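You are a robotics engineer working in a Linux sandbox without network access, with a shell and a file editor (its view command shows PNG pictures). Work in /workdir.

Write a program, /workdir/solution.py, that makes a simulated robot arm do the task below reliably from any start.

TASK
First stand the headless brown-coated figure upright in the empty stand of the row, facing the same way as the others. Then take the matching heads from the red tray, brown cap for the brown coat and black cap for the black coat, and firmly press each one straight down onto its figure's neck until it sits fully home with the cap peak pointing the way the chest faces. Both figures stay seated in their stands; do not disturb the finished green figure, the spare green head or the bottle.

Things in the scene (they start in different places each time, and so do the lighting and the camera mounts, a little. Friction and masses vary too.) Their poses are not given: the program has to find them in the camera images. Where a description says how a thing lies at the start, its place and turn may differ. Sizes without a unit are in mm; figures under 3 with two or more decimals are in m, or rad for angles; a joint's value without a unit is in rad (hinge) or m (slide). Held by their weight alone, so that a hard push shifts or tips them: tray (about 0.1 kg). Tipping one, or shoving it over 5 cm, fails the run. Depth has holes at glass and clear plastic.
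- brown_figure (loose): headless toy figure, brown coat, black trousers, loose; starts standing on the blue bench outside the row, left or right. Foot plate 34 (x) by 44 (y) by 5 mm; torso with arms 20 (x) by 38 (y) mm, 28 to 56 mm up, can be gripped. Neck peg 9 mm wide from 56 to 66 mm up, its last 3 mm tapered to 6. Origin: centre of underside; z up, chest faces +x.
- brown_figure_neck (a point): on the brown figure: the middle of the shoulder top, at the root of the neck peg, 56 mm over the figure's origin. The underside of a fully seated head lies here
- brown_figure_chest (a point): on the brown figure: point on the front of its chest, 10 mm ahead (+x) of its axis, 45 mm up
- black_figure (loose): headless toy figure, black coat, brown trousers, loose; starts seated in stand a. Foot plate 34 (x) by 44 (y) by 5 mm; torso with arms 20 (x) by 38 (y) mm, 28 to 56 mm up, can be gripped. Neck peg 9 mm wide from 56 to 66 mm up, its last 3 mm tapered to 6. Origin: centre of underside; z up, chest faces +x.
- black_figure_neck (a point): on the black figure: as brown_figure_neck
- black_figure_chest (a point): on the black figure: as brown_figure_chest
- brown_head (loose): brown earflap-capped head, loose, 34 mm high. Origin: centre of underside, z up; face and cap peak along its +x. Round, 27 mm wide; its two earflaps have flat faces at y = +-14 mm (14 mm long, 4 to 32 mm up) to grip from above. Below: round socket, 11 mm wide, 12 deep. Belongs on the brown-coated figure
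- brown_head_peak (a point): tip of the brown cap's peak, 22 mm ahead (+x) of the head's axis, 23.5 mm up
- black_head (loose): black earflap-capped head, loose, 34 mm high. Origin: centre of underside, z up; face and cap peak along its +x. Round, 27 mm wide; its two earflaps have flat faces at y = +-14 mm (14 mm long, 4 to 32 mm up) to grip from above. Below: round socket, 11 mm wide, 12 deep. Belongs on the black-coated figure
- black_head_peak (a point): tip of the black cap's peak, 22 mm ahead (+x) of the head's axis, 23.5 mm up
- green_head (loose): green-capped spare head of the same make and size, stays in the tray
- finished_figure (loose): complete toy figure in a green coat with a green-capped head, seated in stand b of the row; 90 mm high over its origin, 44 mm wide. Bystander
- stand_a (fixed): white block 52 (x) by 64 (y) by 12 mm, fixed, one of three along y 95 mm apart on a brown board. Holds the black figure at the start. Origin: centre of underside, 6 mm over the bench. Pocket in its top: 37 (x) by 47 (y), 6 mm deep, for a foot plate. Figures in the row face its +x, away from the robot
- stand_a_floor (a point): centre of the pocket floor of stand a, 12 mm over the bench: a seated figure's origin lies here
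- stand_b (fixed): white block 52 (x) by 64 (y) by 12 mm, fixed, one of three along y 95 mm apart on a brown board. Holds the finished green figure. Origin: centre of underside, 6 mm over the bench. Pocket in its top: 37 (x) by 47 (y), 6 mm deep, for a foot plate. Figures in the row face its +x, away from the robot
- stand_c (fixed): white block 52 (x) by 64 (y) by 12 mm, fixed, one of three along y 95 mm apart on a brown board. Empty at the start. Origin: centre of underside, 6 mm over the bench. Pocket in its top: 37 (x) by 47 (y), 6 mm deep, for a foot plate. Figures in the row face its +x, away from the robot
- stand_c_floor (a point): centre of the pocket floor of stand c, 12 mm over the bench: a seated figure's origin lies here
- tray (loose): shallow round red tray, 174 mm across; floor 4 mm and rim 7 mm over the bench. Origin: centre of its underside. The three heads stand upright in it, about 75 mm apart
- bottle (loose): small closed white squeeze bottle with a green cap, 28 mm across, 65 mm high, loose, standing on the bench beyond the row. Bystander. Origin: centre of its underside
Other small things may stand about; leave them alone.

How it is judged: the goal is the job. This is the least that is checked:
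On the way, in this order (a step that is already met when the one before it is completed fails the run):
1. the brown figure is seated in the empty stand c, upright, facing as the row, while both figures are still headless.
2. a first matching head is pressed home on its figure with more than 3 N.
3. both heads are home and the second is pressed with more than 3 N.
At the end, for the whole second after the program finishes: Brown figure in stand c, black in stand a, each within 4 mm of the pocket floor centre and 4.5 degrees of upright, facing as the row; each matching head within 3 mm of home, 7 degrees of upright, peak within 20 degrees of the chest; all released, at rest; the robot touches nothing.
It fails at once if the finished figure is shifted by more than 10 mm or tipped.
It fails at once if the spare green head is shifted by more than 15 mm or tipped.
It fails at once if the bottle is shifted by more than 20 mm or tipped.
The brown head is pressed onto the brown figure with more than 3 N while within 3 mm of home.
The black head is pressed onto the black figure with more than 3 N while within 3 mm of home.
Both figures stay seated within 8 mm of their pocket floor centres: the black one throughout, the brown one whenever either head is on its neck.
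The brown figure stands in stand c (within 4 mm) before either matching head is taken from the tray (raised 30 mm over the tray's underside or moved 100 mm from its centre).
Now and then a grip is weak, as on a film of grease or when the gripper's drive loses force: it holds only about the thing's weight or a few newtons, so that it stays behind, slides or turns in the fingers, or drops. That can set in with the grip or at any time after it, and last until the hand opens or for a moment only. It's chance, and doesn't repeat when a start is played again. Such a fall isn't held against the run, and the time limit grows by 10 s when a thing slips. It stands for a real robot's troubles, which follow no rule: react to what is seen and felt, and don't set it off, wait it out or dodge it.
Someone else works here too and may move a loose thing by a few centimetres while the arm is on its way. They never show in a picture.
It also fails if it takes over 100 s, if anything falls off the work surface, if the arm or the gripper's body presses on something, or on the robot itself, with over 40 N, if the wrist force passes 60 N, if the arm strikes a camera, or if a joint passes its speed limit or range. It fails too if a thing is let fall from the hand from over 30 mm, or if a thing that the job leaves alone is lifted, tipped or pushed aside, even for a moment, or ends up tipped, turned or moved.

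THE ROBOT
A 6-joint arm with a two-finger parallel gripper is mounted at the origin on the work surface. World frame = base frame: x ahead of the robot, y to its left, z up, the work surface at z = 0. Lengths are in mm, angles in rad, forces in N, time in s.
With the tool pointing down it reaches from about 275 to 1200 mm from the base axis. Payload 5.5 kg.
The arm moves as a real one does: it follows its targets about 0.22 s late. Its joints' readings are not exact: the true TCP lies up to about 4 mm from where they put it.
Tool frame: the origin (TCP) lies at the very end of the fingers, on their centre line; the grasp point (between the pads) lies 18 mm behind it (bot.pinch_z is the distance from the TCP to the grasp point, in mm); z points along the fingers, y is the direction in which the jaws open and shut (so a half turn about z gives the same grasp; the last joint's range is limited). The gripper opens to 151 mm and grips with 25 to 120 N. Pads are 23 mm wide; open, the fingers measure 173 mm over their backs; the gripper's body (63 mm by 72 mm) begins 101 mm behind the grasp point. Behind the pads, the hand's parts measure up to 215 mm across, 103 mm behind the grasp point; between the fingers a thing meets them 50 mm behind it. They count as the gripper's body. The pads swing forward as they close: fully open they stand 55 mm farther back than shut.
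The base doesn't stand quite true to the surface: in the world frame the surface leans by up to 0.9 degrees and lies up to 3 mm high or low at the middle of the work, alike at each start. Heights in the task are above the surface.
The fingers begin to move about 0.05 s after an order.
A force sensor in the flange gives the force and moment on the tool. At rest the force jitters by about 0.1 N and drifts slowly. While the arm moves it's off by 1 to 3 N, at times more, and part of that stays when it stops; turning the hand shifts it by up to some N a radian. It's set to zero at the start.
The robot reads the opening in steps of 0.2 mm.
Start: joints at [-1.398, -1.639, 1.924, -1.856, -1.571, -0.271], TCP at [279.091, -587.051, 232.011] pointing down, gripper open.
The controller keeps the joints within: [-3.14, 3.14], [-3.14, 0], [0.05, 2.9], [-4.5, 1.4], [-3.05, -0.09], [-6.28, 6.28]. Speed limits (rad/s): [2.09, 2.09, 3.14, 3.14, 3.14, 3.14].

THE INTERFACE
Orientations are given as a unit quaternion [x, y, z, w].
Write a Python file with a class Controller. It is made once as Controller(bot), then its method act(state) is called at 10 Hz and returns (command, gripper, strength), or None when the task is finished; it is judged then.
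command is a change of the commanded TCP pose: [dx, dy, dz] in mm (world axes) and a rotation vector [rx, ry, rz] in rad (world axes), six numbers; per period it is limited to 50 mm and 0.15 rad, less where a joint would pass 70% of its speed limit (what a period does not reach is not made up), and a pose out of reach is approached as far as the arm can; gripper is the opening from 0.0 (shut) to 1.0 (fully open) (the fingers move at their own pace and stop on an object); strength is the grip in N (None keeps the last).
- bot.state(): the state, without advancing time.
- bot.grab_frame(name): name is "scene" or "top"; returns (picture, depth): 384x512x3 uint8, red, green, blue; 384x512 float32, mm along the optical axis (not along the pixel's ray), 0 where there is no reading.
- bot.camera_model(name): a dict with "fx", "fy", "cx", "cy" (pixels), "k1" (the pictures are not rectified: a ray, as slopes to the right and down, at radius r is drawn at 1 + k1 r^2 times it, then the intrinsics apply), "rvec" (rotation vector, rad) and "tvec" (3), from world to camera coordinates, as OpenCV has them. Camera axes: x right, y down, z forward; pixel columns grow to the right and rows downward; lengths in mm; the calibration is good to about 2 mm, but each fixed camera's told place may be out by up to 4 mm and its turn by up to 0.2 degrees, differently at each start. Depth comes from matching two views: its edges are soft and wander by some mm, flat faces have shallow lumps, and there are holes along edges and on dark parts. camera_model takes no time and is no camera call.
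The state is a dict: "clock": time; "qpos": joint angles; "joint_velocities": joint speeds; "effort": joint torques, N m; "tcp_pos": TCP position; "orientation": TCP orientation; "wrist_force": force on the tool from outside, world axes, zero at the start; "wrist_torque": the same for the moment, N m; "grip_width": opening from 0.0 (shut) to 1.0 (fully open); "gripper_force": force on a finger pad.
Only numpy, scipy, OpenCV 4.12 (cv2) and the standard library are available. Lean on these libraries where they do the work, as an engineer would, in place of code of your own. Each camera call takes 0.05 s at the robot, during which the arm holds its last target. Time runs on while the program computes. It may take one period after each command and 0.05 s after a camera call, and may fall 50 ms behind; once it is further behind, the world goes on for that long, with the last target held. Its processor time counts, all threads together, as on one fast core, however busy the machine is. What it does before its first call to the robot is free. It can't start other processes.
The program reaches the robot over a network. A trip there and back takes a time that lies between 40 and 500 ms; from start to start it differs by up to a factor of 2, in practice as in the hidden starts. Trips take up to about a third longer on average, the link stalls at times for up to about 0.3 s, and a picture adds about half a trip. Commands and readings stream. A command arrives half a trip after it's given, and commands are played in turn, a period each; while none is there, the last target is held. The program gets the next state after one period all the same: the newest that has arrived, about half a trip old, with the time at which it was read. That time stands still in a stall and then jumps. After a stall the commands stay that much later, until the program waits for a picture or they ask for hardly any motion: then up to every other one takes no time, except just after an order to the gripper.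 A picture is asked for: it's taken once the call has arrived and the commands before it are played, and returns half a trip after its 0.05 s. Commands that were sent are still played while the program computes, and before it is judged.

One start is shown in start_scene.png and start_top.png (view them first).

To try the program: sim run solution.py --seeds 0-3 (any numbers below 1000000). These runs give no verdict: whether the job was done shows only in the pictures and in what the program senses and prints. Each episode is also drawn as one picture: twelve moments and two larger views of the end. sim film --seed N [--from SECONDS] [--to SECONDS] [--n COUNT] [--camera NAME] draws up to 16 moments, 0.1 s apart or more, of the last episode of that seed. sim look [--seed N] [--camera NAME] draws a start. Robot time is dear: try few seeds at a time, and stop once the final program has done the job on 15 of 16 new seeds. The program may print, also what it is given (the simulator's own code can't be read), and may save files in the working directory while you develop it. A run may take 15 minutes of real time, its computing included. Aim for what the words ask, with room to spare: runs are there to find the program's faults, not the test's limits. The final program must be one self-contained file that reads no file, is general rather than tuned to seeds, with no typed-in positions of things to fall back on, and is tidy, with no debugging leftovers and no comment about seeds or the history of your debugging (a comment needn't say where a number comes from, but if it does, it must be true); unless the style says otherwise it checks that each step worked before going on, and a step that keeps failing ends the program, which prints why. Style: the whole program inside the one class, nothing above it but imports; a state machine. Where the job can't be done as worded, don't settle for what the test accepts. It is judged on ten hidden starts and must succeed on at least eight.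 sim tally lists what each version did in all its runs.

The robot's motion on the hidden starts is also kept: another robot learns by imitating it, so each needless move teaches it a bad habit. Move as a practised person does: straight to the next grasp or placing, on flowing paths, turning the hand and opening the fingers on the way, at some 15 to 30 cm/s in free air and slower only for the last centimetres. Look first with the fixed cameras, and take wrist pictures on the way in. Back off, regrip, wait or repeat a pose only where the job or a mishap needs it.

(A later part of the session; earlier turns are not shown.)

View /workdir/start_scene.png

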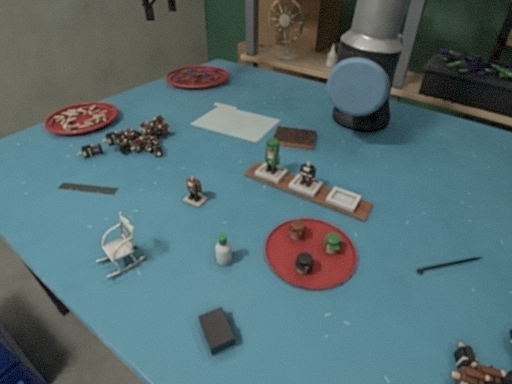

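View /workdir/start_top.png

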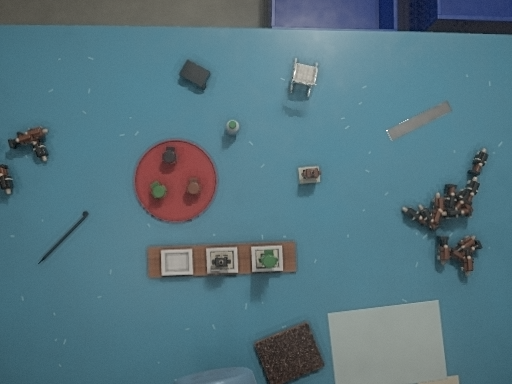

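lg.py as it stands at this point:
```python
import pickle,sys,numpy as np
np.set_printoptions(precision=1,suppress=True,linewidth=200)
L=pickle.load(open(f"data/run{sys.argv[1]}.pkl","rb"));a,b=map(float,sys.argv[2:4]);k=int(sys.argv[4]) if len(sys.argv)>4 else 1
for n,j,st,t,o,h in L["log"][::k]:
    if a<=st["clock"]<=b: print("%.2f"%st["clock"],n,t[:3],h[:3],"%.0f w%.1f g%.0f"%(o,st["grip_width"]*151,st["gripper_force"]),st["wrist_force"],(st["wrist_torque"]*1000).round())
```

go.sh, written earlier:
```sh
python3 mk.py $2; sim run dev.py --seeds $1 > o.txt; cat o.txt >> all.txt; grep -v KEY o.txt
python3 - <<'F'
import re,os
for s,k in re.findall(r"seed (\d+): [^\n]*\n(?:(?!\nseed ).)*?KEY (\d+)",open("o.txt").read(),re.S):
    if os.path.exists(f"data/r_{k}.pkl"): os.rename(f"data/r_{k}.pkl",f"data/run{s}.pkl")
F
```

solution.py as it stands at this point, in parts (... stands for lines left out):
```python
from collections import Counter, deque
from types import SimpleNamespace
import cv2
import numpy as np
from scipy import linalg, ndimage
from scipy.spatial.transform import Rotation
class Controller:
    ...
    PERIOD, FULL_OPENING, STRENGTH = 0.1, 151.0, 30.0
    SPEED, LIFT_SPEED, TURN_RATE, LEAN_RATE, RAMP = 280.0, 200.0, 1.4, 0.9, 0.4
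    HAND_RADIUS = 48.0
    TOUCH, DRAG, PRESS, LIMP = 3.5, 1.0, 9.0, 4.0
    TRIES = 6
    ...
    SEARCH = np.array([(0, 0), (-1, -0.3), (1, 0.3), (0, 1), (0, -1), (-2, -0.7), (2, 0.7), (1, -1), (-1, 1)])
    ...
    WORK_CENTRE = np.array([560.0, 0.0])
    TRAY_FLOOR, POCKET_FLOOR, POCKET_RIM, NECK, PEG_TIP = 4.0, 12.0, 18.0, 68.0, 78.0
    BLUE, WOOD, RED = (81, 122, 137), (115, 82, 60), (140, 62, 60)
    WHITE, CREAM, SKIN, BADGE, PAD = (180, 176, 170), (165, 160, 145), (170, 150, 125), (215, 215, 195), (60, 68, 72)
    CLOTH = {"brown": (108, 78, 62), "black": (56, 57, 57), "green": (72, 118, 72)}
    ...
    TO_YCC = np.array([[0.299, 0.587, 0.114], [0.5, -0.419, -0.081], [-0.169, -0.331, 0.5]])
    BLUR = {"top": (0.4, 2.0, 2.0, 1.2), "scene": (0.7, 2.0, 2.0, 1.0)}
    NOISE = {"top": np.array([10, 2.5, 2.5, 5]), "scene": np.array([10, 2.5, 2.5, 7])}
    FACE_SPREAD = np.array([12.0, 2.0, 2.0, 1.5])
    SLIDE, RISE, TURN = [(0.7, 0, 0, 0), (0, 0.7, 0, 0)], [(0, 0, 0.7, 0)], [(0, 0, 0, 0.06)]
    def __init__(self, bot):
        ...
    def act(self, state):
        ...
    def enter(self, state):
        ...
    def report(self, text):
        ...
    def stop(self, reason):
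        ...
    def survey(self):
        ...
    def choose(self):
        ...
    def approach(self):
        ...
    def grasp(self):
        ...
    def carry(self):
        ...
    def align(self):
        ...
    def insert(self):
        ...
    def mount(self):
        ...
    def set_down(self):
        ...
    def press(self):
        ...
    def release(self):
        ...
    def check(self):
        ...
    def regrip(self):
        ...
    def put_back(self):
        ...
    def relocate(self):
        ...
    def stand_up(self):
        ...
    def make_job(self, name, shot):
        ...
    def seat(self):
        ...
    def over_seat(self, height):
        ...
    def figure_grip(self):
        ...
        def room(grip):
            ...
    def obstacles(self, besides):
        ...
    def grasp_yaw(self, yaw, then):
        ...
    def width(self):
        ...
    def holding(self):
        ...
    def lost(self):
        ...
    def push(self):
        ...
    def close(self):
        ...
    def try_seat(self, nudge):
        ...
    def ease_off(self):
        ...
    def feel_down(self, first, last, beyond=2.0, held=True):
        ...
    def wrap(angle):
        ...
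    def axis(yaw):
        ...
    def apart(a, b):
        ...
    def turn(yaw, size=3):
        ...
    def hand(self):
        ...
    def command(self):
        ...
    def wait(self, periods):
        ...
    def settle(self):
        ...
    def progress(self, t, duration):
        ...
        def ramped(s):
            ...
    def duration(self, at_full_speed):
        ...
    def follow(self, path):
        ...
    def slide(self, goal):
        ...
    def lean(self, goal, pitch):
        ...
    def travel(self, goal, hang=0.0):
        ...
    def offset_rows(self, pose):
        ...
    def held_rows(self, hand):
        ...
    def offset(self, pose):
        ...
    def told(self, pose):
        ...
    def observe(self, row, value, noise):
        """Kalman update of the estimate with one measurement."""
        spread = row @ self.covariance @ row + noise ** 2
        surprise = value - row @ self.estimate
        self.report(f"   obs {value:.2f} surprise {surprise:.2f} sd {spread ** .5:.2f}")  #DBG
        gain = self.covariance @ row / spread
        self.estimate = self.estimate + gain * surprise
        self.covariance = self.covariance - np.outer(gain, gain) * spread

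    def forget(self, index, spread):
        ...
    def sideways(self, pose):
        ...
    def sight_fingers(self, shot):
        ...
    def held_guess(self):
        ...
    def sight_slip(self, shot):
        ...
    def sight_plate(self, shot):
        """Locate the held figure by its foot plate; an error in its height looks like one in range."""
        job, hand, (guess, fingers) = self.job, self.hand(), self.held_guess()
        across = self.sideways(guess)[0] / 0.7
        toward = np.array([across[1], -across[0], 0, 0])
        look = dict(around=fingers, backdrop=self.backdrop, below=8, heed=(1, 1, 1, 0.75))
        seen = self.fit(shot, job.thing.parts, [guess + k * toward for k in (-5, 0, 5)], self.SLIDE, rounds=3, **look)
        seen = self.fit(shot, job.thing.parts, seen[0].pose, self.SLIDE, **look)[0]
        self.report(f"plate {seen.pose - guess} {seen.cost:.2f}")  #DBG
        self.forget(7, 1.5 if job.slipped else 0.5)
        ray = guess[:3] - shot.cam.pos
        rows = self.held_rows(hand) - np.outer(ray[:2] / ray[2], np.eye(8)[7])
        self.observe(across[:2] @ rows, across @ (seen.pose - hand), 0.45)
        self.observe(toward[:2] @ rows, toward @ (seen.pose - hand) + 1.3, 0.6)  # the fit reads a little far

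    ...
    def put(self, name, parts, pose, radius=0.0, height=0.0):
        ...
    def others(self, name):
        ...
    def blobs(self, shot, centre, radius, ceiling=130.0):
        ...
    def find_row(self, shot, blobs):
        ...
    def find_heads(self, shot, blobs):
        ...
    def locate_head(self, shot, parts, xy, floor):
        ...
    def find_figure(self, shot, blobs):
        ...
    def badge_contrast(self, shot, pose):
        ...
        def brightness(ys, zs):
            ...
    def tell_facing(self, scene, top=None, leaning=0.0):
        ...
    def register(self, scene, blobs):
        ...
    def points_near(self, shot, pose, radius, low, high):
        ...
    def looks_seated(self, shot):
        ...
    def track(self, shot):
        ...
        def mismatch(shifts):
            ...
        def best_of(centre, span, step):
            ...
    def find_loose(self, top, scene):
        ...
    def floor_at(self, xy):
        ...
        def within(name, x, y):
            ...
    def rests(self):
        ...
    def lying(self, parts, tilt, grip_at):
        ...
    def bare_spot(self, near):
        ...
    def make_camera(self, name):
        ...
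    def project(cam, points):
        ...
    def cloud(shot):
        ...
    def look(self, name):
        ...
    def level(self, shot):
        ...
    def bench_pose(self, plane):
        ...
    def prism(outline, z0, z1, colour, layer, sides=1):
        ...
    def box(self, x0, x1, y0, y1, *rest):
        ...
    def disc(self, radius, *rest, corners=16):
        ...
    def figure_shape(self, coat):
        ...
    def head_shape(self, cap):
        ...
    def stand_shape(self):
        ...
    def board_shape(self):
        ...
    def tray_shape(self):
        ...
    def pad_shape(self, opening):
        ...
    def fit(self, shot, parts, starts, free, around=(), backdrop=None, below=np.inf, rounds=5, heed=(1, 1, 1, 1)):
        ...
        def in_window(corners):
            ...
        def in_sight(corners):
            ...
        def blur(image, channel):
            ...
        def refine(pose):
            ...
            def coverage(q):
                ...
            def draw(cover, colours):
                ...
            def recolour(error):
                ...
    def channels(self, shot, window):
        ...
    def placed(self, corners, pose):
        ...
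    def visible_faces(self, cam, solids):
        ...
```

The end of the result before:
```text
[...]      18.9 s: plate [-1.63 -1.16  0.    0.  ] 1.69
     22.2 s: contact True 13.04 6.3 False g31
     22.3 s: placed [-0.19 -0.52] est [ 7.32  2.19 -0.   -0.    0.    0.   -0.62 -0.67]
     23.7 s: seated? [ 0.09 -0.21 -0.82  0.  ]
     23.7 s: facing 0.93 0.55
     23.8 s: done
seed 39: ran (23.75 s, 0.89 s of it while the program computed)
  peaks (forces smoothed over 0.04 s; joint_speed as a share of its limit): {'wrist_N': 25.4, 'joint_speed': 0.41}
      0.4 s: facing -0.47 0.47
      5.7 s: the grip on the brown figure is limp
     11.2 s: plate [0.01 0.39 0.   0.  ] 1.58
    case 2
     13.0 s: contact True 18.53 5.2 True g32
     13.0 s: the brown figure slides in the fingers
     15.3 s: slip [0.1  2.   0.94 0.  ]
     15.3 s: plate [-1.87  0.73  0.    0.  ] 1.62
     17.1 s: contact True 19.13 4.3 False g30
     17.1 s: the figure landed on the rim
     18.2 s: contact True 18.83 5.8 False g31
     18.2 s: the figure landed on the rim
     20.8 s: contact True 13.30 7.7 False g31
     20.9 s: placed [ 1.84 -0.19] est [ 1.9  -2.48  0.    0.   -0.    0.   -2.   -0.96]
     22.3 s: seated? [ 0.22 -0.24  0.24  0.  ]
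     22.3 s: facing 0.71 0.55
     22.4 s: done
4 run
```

```bash
cd /workdir && sed -i 's/toward @ (seen.pose - hand) + 1.3, 0.6)/toward @ (seen.pose - hand) + 1.1, 0.6)/' solution.py && cp solution.py dbg_version.py && sed -i '/#DBG/d' solution.py && python3 - <<'E'
exec(open("ed.py").read())
rep('''        surprise = value - row @ self.estimate
        gain = self.covariance @ row / spread
        self.estimate = self.estimate + gain * surprise
''','''        gain = self.covariance @ row / spread
        self.estimate = self.estimate + gain * (value - row @ self.estimate)
''')
save()
import re,ast
for c in set(re.findall(r"\b[A-Z][A-Z_]{2,}\b",s)):
    if len(re.findall(r"\b"+c+r"\b",s))<2 and "cv2."+c not in s: print("const",c)
for f in re.findall(r"def (\w+)",s):
    if len(re.findall(r"\b"+f+r"\b",s))<2: print("fn",f)
print(max(map(len,s.splitlines())),len(s.splitlines()))
E
python3 -m pyflakes solution.py 2>&1 | head; sed -n 10,45p solution.py; sed -n 160,310p solution.py; python3 - <<'E'
import pickle,numpy as np,cv2
T=[]
for sd in (36,37,38,39):
    L=pickle.load(open(f"/workdir/data/run{sd}.pkl","rb"))
    f=[x for x in L["fits"] if x[0]=="check"][0]; s=L["shots"][f[2]]
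    p=(f[7][:3]+(0,0,25)-f[4])@f[3].T; m=L["models"]["scene"]
    u,v=int(p[0]/p[2]*m["fx"]+m["cx"]),int(p[1]/p[2]*m["fy"]+m["cy"])
    T.append(cv2.resize(s[3][v-30:v+30,u-30:u+30],None,fx=6,fy=6,interpolation=cv2.INTER_CUBIC))
cv2.imwrite("/workdir/a.png",np.hstack(T)[...,::-1])
E
```

View /workdir/a.png

```text
const ZYX
fn __init__
fn act
119 1248
class Controller:
    """Stands the brown figure in the empty stand, then presses the two matching heads home.

    After the `survey`, each of the three things goes through the states

        figure:  choose -> approach -> grasp -> carry -> align -> insert -> set_down -> release -> check
        heads:   choose -> approach -> grasp -> carry -> align -> mount  -> press    -> release -> check

    and mishaps lead to `regrip`, `put_back`, `relocate` and `stand_up`. A state is a
    generator that sets the hand's target, yields once per period and returns the next state.

    All poses are (x, y, z, yaw) in the bench frame: z = 0 is the bench, and x and y are as the top
    camera has them. Things are located by drawing their shapes and fitting them to the pictures.
    The arm's readings are off from that frame by more than the fits' play, so the offset is
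    estimated along the way from where the scene camera sees the fingers and the held foot plate.
    """

    # Robot and motion
    PERIOD, FULL_OPENING, STRENGTH = 0.1, 151.0, 30.0
    SPEED, LIFT_SPEED, TURN_RATE, LEAN_RATE, RAMP = 280.0, 200.0, 1.4, 0.9, 0.4
    HAND_RADIUS = 48.0
    TOUCH, DRAG, PRESS, LIMP = 3.5, 1.0, 9.0, 4.0
    TRIES = 6
    # Tries around a seat, first along the scene camera's view, in which places are least sure
    SEARCH = np.array([(0, 0), (-1, -0.3), (1, 0.3), (0, 1), (0, -1), (-2, -0.7), (2, 0.7), (1, -1), (-1, 1)])

    # The scene: heights over the bench, and nominal colours (red, green, blue), which the fits adapt
    WORK_CENTRE = np.array([560.0, 0.0])
    TRAY_FLOOR, POCKET_FLOOR, POCKET_RIM, NECK, PEG_TIP = 4.0, 12.0, 18.0, 68.0, 78.0
    BLUE, WOOD, RED = (81, 122, 137), (115, 82, 60), (140, 62, 60)
    WHITE, CREAM, SKIN, BADGE, PAD = (180, 176, 170), (165, 160, 145), (170, 150, 125), (215, 215, 195), (60, 68, 72)
    CLOTH = {"brown": (108, 78, 62), "black": (56, 57, 57), "green": (72, 118, 72)}

    # Pictures are compared in four channels: brightness, two colour differences and height
    TO_YCC = np.array([[0.299, 0.587, 0.114], [0.5, -0.419, -0.081], [-0.169, -0.331, 0.5]])
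    BLUR = {"top": (0.4, 2.0, 2.0, 1.2), "scene": (0.7, 2.0, 2.0, 1.0)}
        if not job.is_head:
            # The jaws centre the figure one way only; along the pads it stays where it stood.
            self.forget(6, 10.0)
            self.observe(self.axis(hand[3]) @ self.held_rows(hand), self.axis(hand[3]) @ (pose - hand)[:2], 0.8)
        return self.carry

    def carry(self):
        job = self.job
        for _ in self.travel(self.over_seat(job.hover), job.hang):
            if not self.holding():
                return self.lost()
            if self.now["gripper_force"] < self.LIMP and self.target[2] < job.picked_at[2] + 40:
                # The arm lags its target, so the thing is barely off the ground: take hold afresh.
                self.report(f"the grip on the {job.name} is limp")
                self.opening = job.width + job.play
                yield from self.slide(np.r_[job.picked_at[:2], job.picked_at[2] + 45, job.picked_at[3]])
                return self.approach
            yield
        return self.align

    def align(self):
        """Look at the figure over its pocket; a head needs a look only if it may have slipped."""
        job = self.job
        if job.is_head and not job.slipped:
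            return self.mount
        yield from self.settle()
        shot = self.look("scene")
        if not self.holding():
            return self.lost()
        if job.slipped:
            self.sight_slip(shot)
        if job.is_head:
            return self.mount
        self.sight_plate(shot)
        job.slipped = False
        return self.insert

    def insert(self):
        """Feel the figure down into its pocket; if it lands on the rim, try close by."""
        job = self.job
        for nudge in self.SEARCH:
            touched, height = yield from self.try_seat(1.9 * nudge)
            if not self.holding():
                return self.lost()
            if touched and height < job.entry - 2.5:
                return self.set_down
            if not touched or job.slipped or height > job.entry + 2:
                return self.regrip
            self.report("the figure landed on the rim")
            self.observe(np.eye(8)[7], job.entry - height, 0.4)
            yield from self.ease_off()
        return self.put_back

    def mount(self):
        """Feel the head down over its peg; if it lands on the tip, try close by."""
        job = self.job
        for nudge in self.SEARCH:
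            touched, height = yield from self.try_seat(3.0 * nudge)
            if not self.holding():
                return self.lost()
            if touched and height < job.home + 2.5 and not job.slipped:
                return self.press
            yield
            if self.looks_seated(self.look("scene")):
                return self.press if touched else self.regrip
            self.report(f"the {job.name} landed on the peg's tip")
            job.hang += height - job.entry
            yield from self.ease_off()
        return self.put_back

    def set_down(self):
        """The figure stands on the pocket floor, which tells its height and roughly its place."""
        job, hand = self.job, self.hand()
        error = job.home - (hand[2] - job.hang)
        if abs(error) < 1.5 and not job.slipped:
            self.observe(np.eye(8)[7], error, 0.3)
        for row, error in zip(self.held_rows(hand), (self.seat() - hand)[:2]):
            self.observe(row, error, 1.0)
        yield
        return self.release

    def press(self):
        """Push the head home, and make sure by the force that it was pressed."""
        job = self.job
        start = self.hand()[2]
        while self.push() < self.PRESS:
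            if not self.holding() or self.hand()[2] < start - 2.5:
                return self.regrip
            self.target[2] = self.hand()[2] - 0.8
            yield
        self.report(f"pressed the {job.name} with {self.push():.0f} N")
        yield
        return self.release

    def release(self):
        job, hand, seat = self.job, self.hand(), self.seat()
        if not job.is_head:
            place = (hand + np.r_[self.held_rows(hand) @ self.estimate, 0, 0] - seat) @ self.turn(seat[3], 4)
            seat = seat + self.turn(seat[3], 4) @ np.r_[np.clip(place[:2], -1.5, 1.5), 0, 0]
        job.thing.pose = seat
        self.opening, self.target[2] = job.width + 16, hand[2]
        yield from self.wait(2)
        clear = job.home + job.thing.height + (20 if job.is_head else 35)
        yield from self.slide(np.r_[self.target[:2], clear, self.target[3]])
        return self.check

    def check(self):
        """See that the thing sits in its seat, and that the figure faces as the row does."""
        job, thing = self.job, self.job.thing
        yield
        shot = self.look("scene")
        job.last_seen, job.seen_at = shot, thing.pose.copy()
        if not self.looks_seated(shot):
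            self.report(f"the {job.name} is not seated")
            return self.relocate
        if not job.is_head:
            self.tell_facing(shot, leaning=0.15)
            if np.cos(thing.pose[3] - self.seat()[3]) < 0:
                self.report("the figure faces backward")
                return self.approach
        self.jobs.remove(job)
        return self.choose

    def regrip(self):
        """The thing is down but slides in the fingers, so take a fresh hold. A head can then be
        pressed; the figure is lifted for another look, as it may have stood on the rim."""
        job = self.job
        self.report(f"the {job.name} slides in the fingers")
        rests_at = job.home if job.is_head else job.entry
        self.opening = job.width + (10 if job.is_head else 4)
        yield from self.wait(2)
        yield from self.slide(np.r_[self.target[:2], rests_at + job.grasp_height, self.target[3]])
        yield from self.wait(1)
        yield from self.close()
        if not self.holding():
            return self.lost()
        if job.is_head:
            return self.press
        job.hang, job.slipped = job.grasp_height, True
        self.covariance[6, 6] += 3.0 ** 2
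        yield from self.slide(np.r_[self.target[:2], job.hover + job.hang, self.target[3]])
        return self.align

    def put_back(self):
        """The thing will not go in as it is held: stand it where it came from and begin again."""
        job = self.job
        self.report(f"the {job.name} does not go in")
        floor = job.thing.pose[2]
        yield from self.travel(np.r_[job.picked_at[:2], floor + job.hang + 10, self.target[3]], job.hang)
        yield from self.feel_down(floor + 4, floor)
        return self.relocate
```

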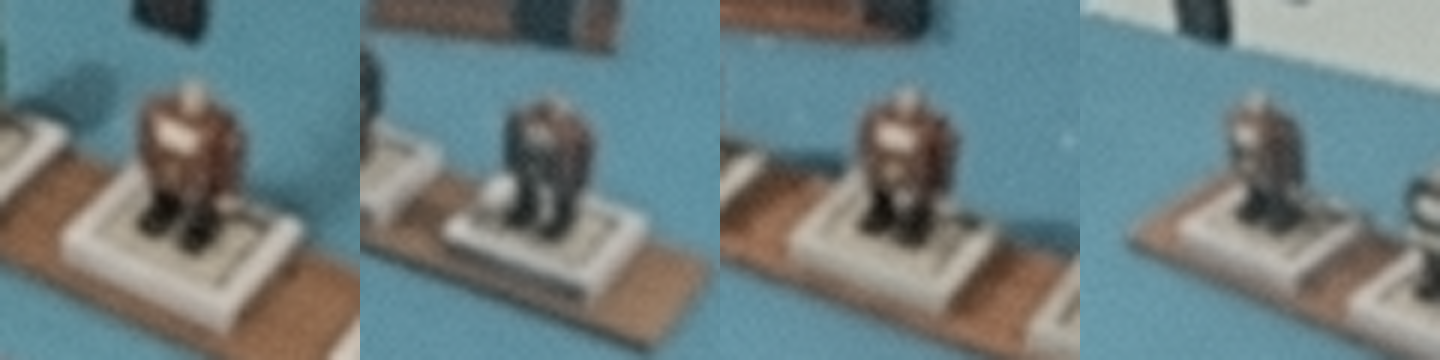

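```bash
cd /workdir && python3 - <<'E'
exec(open("ed.py").read())
rep('''    After the `survey`, each of the three things goes through the states
''','''    After the `survey`, the three things go through the states
''')
save()
E
sim run solution.py --seeds 100-103
```

```text
seed 100: ran (34.22 s, 0.75 s of it while the program computed)
  peaks (forces smoothed over 0.04 s; joint_speed as a share of its limit): {'wrist_N': 17.22, 'joint_speed': 0.5}
  printed:
     21.6 s: pressed the black head with 13 N
     31.4 s: pressed the brown head with 15 N
     32.8 s: done
seed 101: ran (55.07 s, 1.1 s of it while the program computed)
  peaks (forces smoothed over 0.04 s; joint_speed as a share of its limit): {'wrist_N': 45.43, 'joint_speed': 0.42}
  printed:
     10.0 s: the brown figure slides in the fingers
     14.5 s: the brown figure slides in the fingers
     28.4 s: the brown head landed on the peg's tip
     30.4 s: the brown head landed on the peg's tip
     31.9 s: the brown head landed on the peg's tip
     33.4 s: the brown head landed on the peg's tip
     34.9 s: the brown head landed on the peg's tip
     36.4 s: the brown head landed on the peg's tip
     38.0 s: the brown head landed on the peg's tip
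     39.5 s: the brown head landed on the peg's tip
     42.3 s: pressed the brown head with 16 N
     52.2 s: pressed the black head with 13 N
     53.6 s: done
seed 102: ran (36.67 s, 0.77 s of it while the program computed)
  peaks (forces smoothed over 0.04 s; joint_speed as a share of its limit): {'wrist_N': 24.72, 'joint_speed': 0.52}; upsets: ['brown_figure was moved 26 mm at 3.0 s']
  printed:
      3.9 s: the brown figure has been moved by 26 mm
     10.8 s: the figure landed on the rim
     24.1 s: pressed the black head with 11 N
     34.0 s: pressed the brown head with 20 N
     35.3 s: done
seed 103: ran (34.7 s, 0.81 s of it while the program computed)
  peaks (forces smoothed over 0.04 s; joint_speed as a share of its limit): {'wrist_N': 16.0, 'joint_speed': 0.44}; upsets: ['brown_figure was moved 18 mm at 4.0 s']
  printed:
      5.0 s: the brown figure has been moved by 18 mm
     22.7 s: pressed the brown head with 10 N
     31.9 s: pressed the black head with 13 N
     33.3 s: done
seed 100 drawn, picture: /workdir/pics/film_73_100.png
seed 101 drawn, picture: /workdir/pics/film_73_101.png
seed 102 drawn, picture: /workdir/pics/film_73_102.png
seed 103 drawn, picture: /workdir/pics/film_73_103.png
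4 run
```

View /workdir/pics/film_73_101.png

```bash
cd /workdir && sim film --seed 101 --from 7 --to 22 --n 16; sim film --help
```

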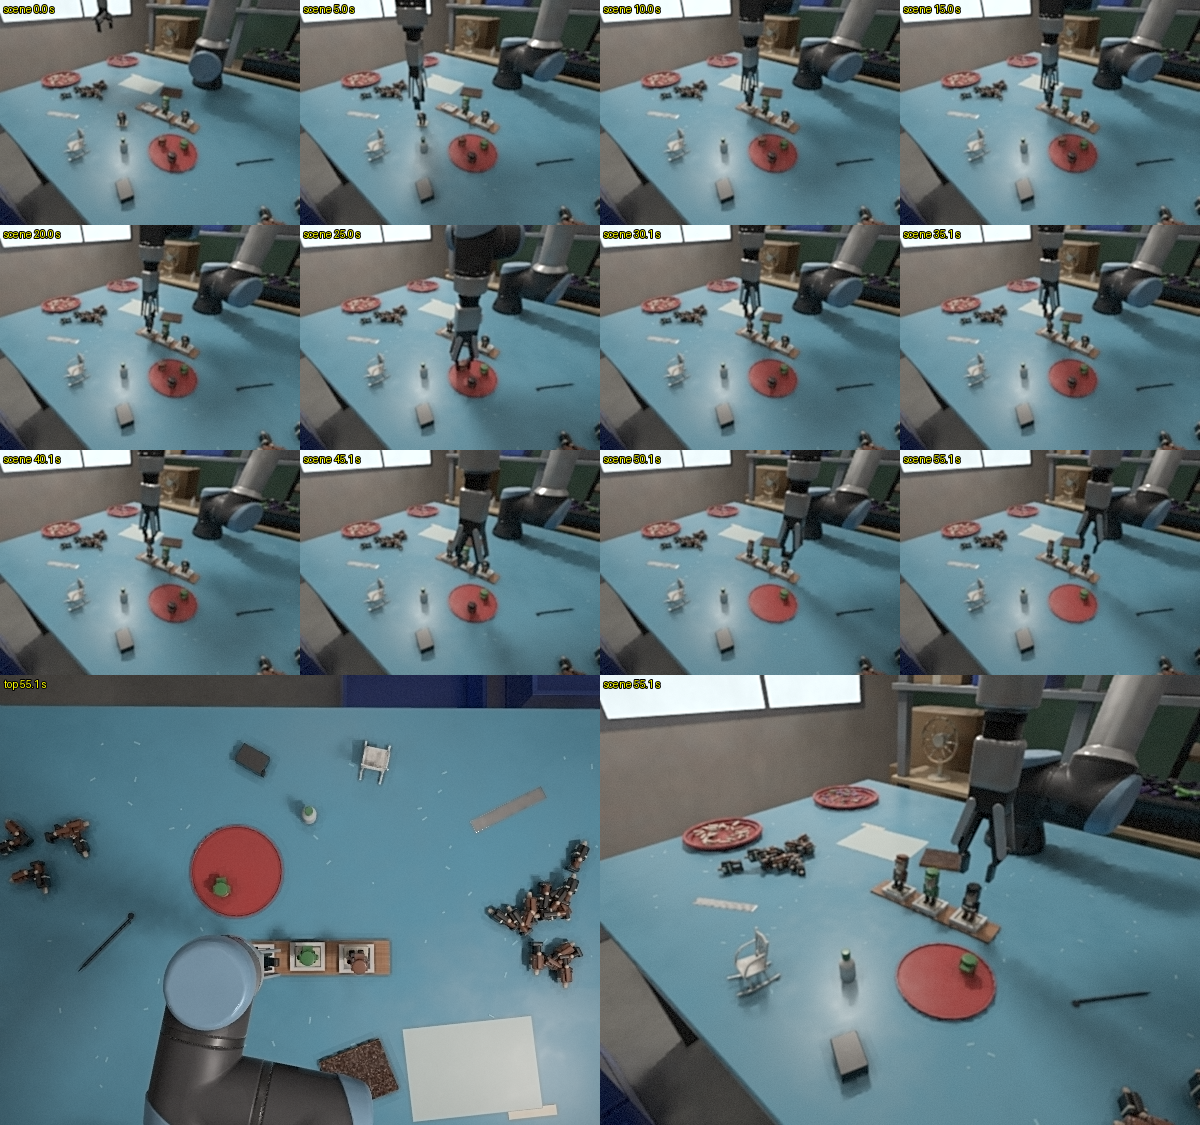

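```text
picture: /workdir/pics/part_4_101.png
usage: sim film [-h] [--seed SEED] [--from START] [--to STOP] [--n N]
                [--camera CAMERA]

options:
  -h, --help       show this help message and exit
  --seed SEED
  --from START
  --to STOP
  --n N
  --camera CAMERA
```

```bash
cd /workdir && python3 - <<'E'
import cv2,numpy as np
a=cv2.imread("pics/film_73_101.png")
cv2.imwrite("a.png",np.hstack([cv2.resize(a[915:1005,270:410],None,fx=6,fy=6,interpolation=cv2.INTER_CUBIC),cv2.resize(a[845:935,860:1000],None,fx=6,fy=6,interpolation=cv2.INTER_CUBIC)]))
E
for t in 8.5 10 13 14.5 21 23; do sim film --seed 101 --from $t --to $t --n 1; done; python3 -c "
import cv2,glob
for f in sorted(glob.glob('/workdir/pics/part_*_101.png')): print(f,cv2.imread(f).shape)"
```

View /workdir/a.png

```text
picture: /workdir/pics/part_5_101.png
picture: /workdir/pics/part_6_101.png
picture: /workdir/pics/part_7_101.png
picture: /workdir/pics/part_8_101.png
picture: /workdir/pics/part_9_101.png
picture: /workdir/pics/part_10_101.png
/workdir/pics/part_10_101.png (450, 1200, 3)
/workdir/pics/part_4_101.png (900, 1200, 3)
/workdir/pics/part_5_101.png (450, 1200, 3)
/workdir/pics/part_6_101.png (450, 1200, 3)
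/workdir/pics/part_7_101.png (450, 1200, 3)
/workdir/pics/part_8_101.png (450, 1200, 3)
/workdir/pics/part_9_101.png (450, 1200, 3)
```

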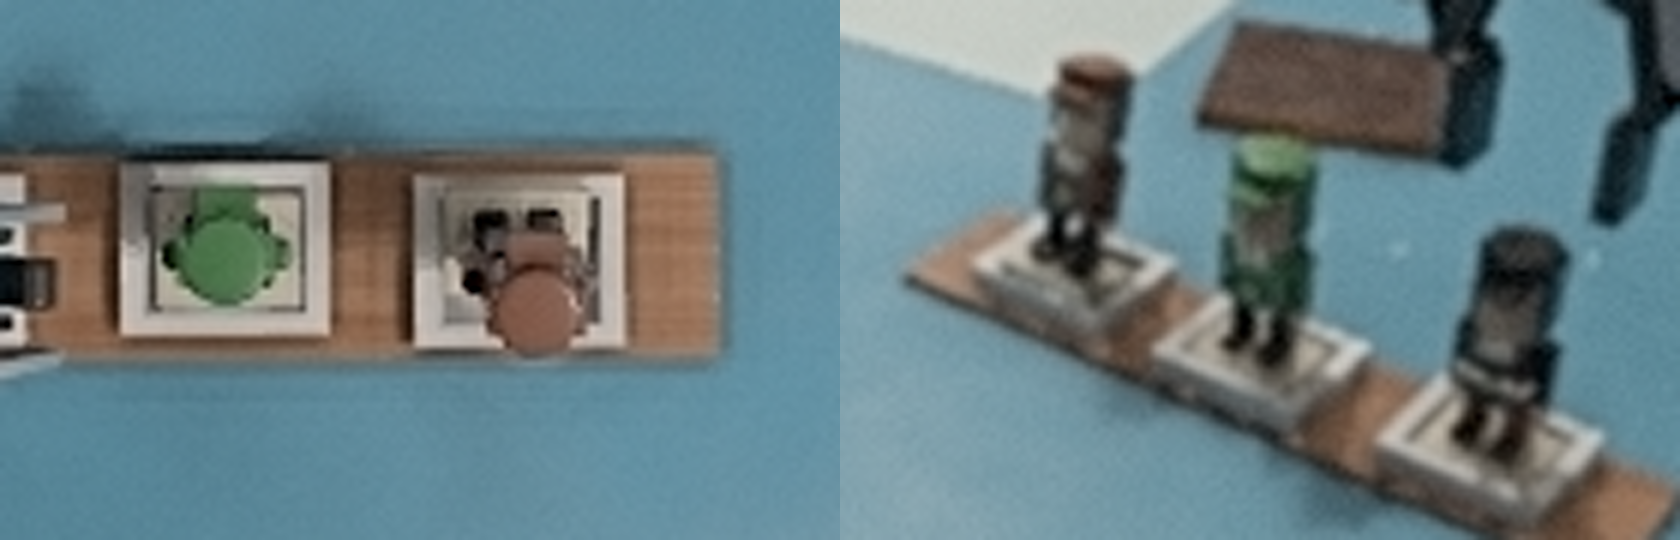

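```bash
cd /workdir && python3 - <<'E'
import cv2,numpy as np
T=[cv2.resize(cv2.imread(f"pics/part_{i}_101.png")[140:250,255:345],None,fx=3.5,fy=3.5,interpolation=cv2.INTER_CUBIC) for i in range(5,11)]
cv2.imwrite("a.png",np.hstack(T))
E
cp solution.py clean1.py; cp dbg_version.py solution.py; cat > hook7.py <<'E'

Dev=Controller
class Controller(Dev):
    def choose(s):
        if len(s.jobs)<3: s.jobs=[]
        return (yield from Base.choose(s))
E
bash go.sh 101 hook7.py; python3 lg.py 101 7.5 12 1
```

View /workdir/a.png

```text
seed 101: ran (17.51 s, 0.77 s of it while the program computed)
  peaks (forces smoothed over 0.04 s; joint_speed as a share of its limit): {'wrist_N': 31.45, 'joint_speed': 0.23}
  printed:
      0.5 s: register [-0.12  0.71  0.  ] [ 0.85  1.09  0.56 -0.29 -0.28 -0.31 -0.19  0.95 -1.74 -1.45]
      0.5 s: facing -0.96 0.40
      4.5 s: fingers [ 1.19 -1.06  4.31  0.  ] 2.82 lag [-0.11 -0.    0.87  0.  ]
      4.5 s:    obs -1.59 surprise -1.59 sd 5.04
      4.5 s: track [0. 0.] 0.36 167
      6.0 s:    obs 1.18 surprise -0.32 sd 10.15
      8.0 s: plate [2.56 1.53 0.   0.  ] 1.45
      8.0 s:    obs -1.59 surprise -0.31 sd 0.88
      8.0 s:    obs 4.58 surprise 3.87 sd 4.16
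     10.1 s: contact True 18.09 5.9 False g32
     10.1 s: the figure landed on the rim
     10.1 s:    obs -0.09 surprise 0.01 sd 0.63
     11.4 s: contact True 18.08 7.4 False g33
     11.4 s: the figure landed on the rim
     11.4 s:    obs -0.08 surprise 0.02 sd 0.51
     14.4 s: contact True 12.22 4.0 False g32
     14.4 s:    obs -0.22 surprise -0.14 sd 0.39
     14.4 s:    obs 2.43 surprise -1.89 sd 1.16
     14.4 s:    obs 0.69 surprise -0.42 sd 1.11
     14.5 s: placed [1.61 0.25] est [ 3.77  1.79 -0.   -0.    0.   -0.    0.76 -0.22]
     16.0 s: seated? [-0.05  0.07 -1.12  0.  ]
     16.0 s: facing 0.81 0.55
     16.1 s: done
seed 101 drawn, picture: /workdir/pics/film_74_101.png
1 run
7.59 align [ 470.6 -103.   101. ] [ 482.9 -104.9  101.4] 0 w18.7 g31 [-0.3  1.1  0.6] [ 48. 267.  43.]
7.68 align [ 470.6 -103.   101. ] [ 476.1 -103.9  101.3] 0 w18.7 g31 [ 0.9  1.6 -0.2] [ 61. 212.  69.]
7.79 insert [ 470.4 -103.1  100.4] [ 470.8 -103.   101. ] 0 w18.7 g31 [1.5 0.6 0.1] [ 10. 131.  61.]
8.12 insert [ 469.5 -103.7   96.5] [ 470.7 -103.   101. ] 0 w18.7 g31 [ 1.6  0.5 -0.3] [25. 52. 54.]
8.22 insert [ 468.3 -104.6   88.1] [ 470.6 -103.   101. ] 0 w18.7 g31 [ 1.8  0.3 -0.2] [21. 48. 64.]
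8.33 insert [ 467.5 -105.    76.3] [ 470.6 -103.   100.8] 0 w18.7 g31 [ 1.8  0.4 -0.2] [39. 42. 67.]
8.43 insert [ 467.4 -105.1   64.5] [ 470.4 -103.3   99.8] 0 w18.7 g31 [ 2.6  1.5 -0.2] [40. 50. 83.]
8.53 insert [ 467.4 -105.1   56. ] [ 469.7 -103.8   95.9] 0 w18.7 g31 [1.3 0.7 0.4] [ 4. 45. 45.]
8.63 insert [ 467.4 -105.1   52.2] [ 468.9 -104.4   88.7] 0 w18.7 g31 [ 1.1  0.4 -0.4] [43. 42. 50.]
8.73 insert [ 467.4 -105.1   51.5] [ 468.2 -104.8   78.8] 0 w18.7 g31 [ 1.5  1.2 -0.4] [27. 48. 36.]
8.83 insert [ 467.4 -105.1   51.5] [ 467.8 -105.1   68.7] 0 w18.7 g31 [ 1.2  0.8 -0.3] [-19.  47.  53.]
8.84 insert [ 467.4 -105.1   51.5] [ 467.8 -105.1   67.9] 0 w18.7 g31 [ 1.9  0.4 -0.4] [ 9. 59. 67.]
8.84 insert [ 467.4 -105.1   51.5] [ 467.8 -105.1   67.9] 0 w18.7 g31 [ 1.9  0.4 -0.4] [ 9. 59. 67.]
9.13 insert [ 467.4 -105.1   51.4] [ 467.3 -105.    53. ] 0 w18.7 g31 [ 1.6  1.2 -0.4] [-18.  61.  35.]
9.22 insert [ 467.4 -105.1   50.5] [ 467.3 -105.    52.1] 0 w18.7 g31 [ 1.2  1.  -0.3] [13. 36. 19.]
9.33 insert [ 467.4 -105.1   50.1] [ 467.3 -105.1   51.7] 0 w18.7 g31 [ 1.2  0.8 -0.9] [36. 30. 34.]
9.43 insert [ 467.4 -105.1   49.9] [ 467.4 -105.1   51.5] 0 w18.7 g31 [ 1.   1.3 -0.8] [21. 36. 26.]
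9.53 insert [ 467.4 -105.1   49.7] [ 467.4 -105.1   51.3] 0 w18.7 g31 [ 1.3  1.  -0.4] [26. 35. 37.]
9.63 insert [ 467.4 -105.1   49.2] [ 467.4 -105.1   50.8] 0 w18.7 g31 [ 0.9  0.5 -0.1] [24. 39. 32.]
9.72 insert [ 467.4 -105.1   48.8] [ 467.4 -105.1   50.4] 0 w18.7 g31 [ 1.6  1.  -0.3] [11. 44. 52.]
9.83 insert [ 467.4 -105.1   48.4] [ 467.4 -105.1   50. ] 0 w18.7 g31 [0.8 0.6 0.4] [ 9. 46. 36.]
9.93 insert [ 467.4 -105.1   48.2] [ 467.4 -105.1   49.8] 0 w18.7 g31 [1.5 0.7 0.3] [-3. 50. 41.]
10.03 insert [ 467.4 -105.1   48.1] [ 467.4 -105.1   49.4] 0 w18.7 g31 [1.4 0.5 0.1] [ 5. 52. 50.]
10.13 insert [ 467.4 -105.1   50.3] [ 467.5 -105.2   49.1] 0 w18.7 g32 [0.7 1.4 5.6] [294. 368.  37.]
10.22 insert [ 467.4 -105.1   51.6] [ 467.8 -105.3   49. ] 0 w18.7 g32 [0.7 2.2 9.1] [484. 561.  38.]
10.33 insert [ 465.6 -105.7   51.6] [ 468.  -105.4   49. ] 0 w18.7 g33 [ 0.1  3.1 12.1] [561. 679.  27.]
10.43 insert [ 465.5 -105.7   51.5] [ 467.9 -105.4   49.2] 0 w18.7 g32 [ 2.  -0.5  3.6] [-327.  -81.   55.]
10.53 insert [ 465.5 -105.7   50.3] [ 467.4 -105.1   49.7] 0 w18.7 g31 [ 1.2  0.7 -0.5] [36. 60. 45.]
10.63 insert [ 465.5 -105.7   49.1] [ 467.1 -105.2   50.7] 0 w18.7 g31 [ 1.9  0.5 -1.3] [56. 10. 47.]
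10.73 insert [ 465.5 -105.7   49.1] [ 466.3 -105.4   51.2] 0 w18.7 g31 [ 1.6  0.2 -1.1] [39. 45. 53.]
10.83 insert [ 465.5 -105.7   49.1] [ 465.8 -105.6   51.2] 0 w18.7 g31 [ 2.1  0.5 -0.8] [44. 50. 69.]
10.93 insert [ 465.5 -105.7   49. ] [ 465.6 -105.7   50.6] 0 w18.7 g31 [ 1.8  0.6 -0.7] [28. 49. 64.]
11.02 insert [ 465.5 -105.7   48.3] [ 465.5 -105.7   49.9] 0 w18.7 g31 [ 1.8  0.5 -1.1] [40. 42. 56.]
11.13 insert [ 465.5 -105.7   48.1] [ 465.5 -105.7   49.4] 0 w18.7 g31 [1.8 0.8 0. ] [112.  62.  60.]
11.23 insert [ 465.5 -105.7   48.1] [ 465.6 -105.8   49.3] 0 w18.7 g31 [0.9 1.  2.4] [178. 260.  28.]
11.33 insert [ 465.5 -105.7   48.1] [ 465.7 -105.9   49.2] 0 w18.7 g32 [-0.2  2.1  7.7] [391. 638.  26.]
11.43 insert [ 465.5 -105.7   50.3] [ 466.  -106.    49.1] 0 w18.7 g33 [-1.2  2.9 12.9] [ 625. 1029.   -5.]
11.53 insert [ 465.5 -105.7   51.6] [ 466.2 -106.2   49.1] 0 w18.7 g33 [-1.2  2.7 15. ] [ 725. 1163.   17.]
11.63 insert [ 467.8 -105.    51.6] [ 466.3 -106.2   49.1] 0 w18.7 g33 [-2.   3.3 16.7] [ 933. 1443.   -4.]
11.72 insert [ 469.3 -104.5   51.6] [ 466.2 -106.1   49.2] 0 w18.7 g32 [ 1.5 -0.7  5.2] [-254. -115.   49.]
11.83 insert [ 469.3 -104.5   51.5] [ 465.5 -105.7   49.7] 0 w18.7 g31 [ 1.   1.  -0.5] [31. 61. 31.]
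11.93 insert [ 469.3 -104.5   50.3] [ 465.9 -105.5   50.7] 0 w18.7 g31 [0.8 0.8 0.2] [-5. 85. 49.]
```

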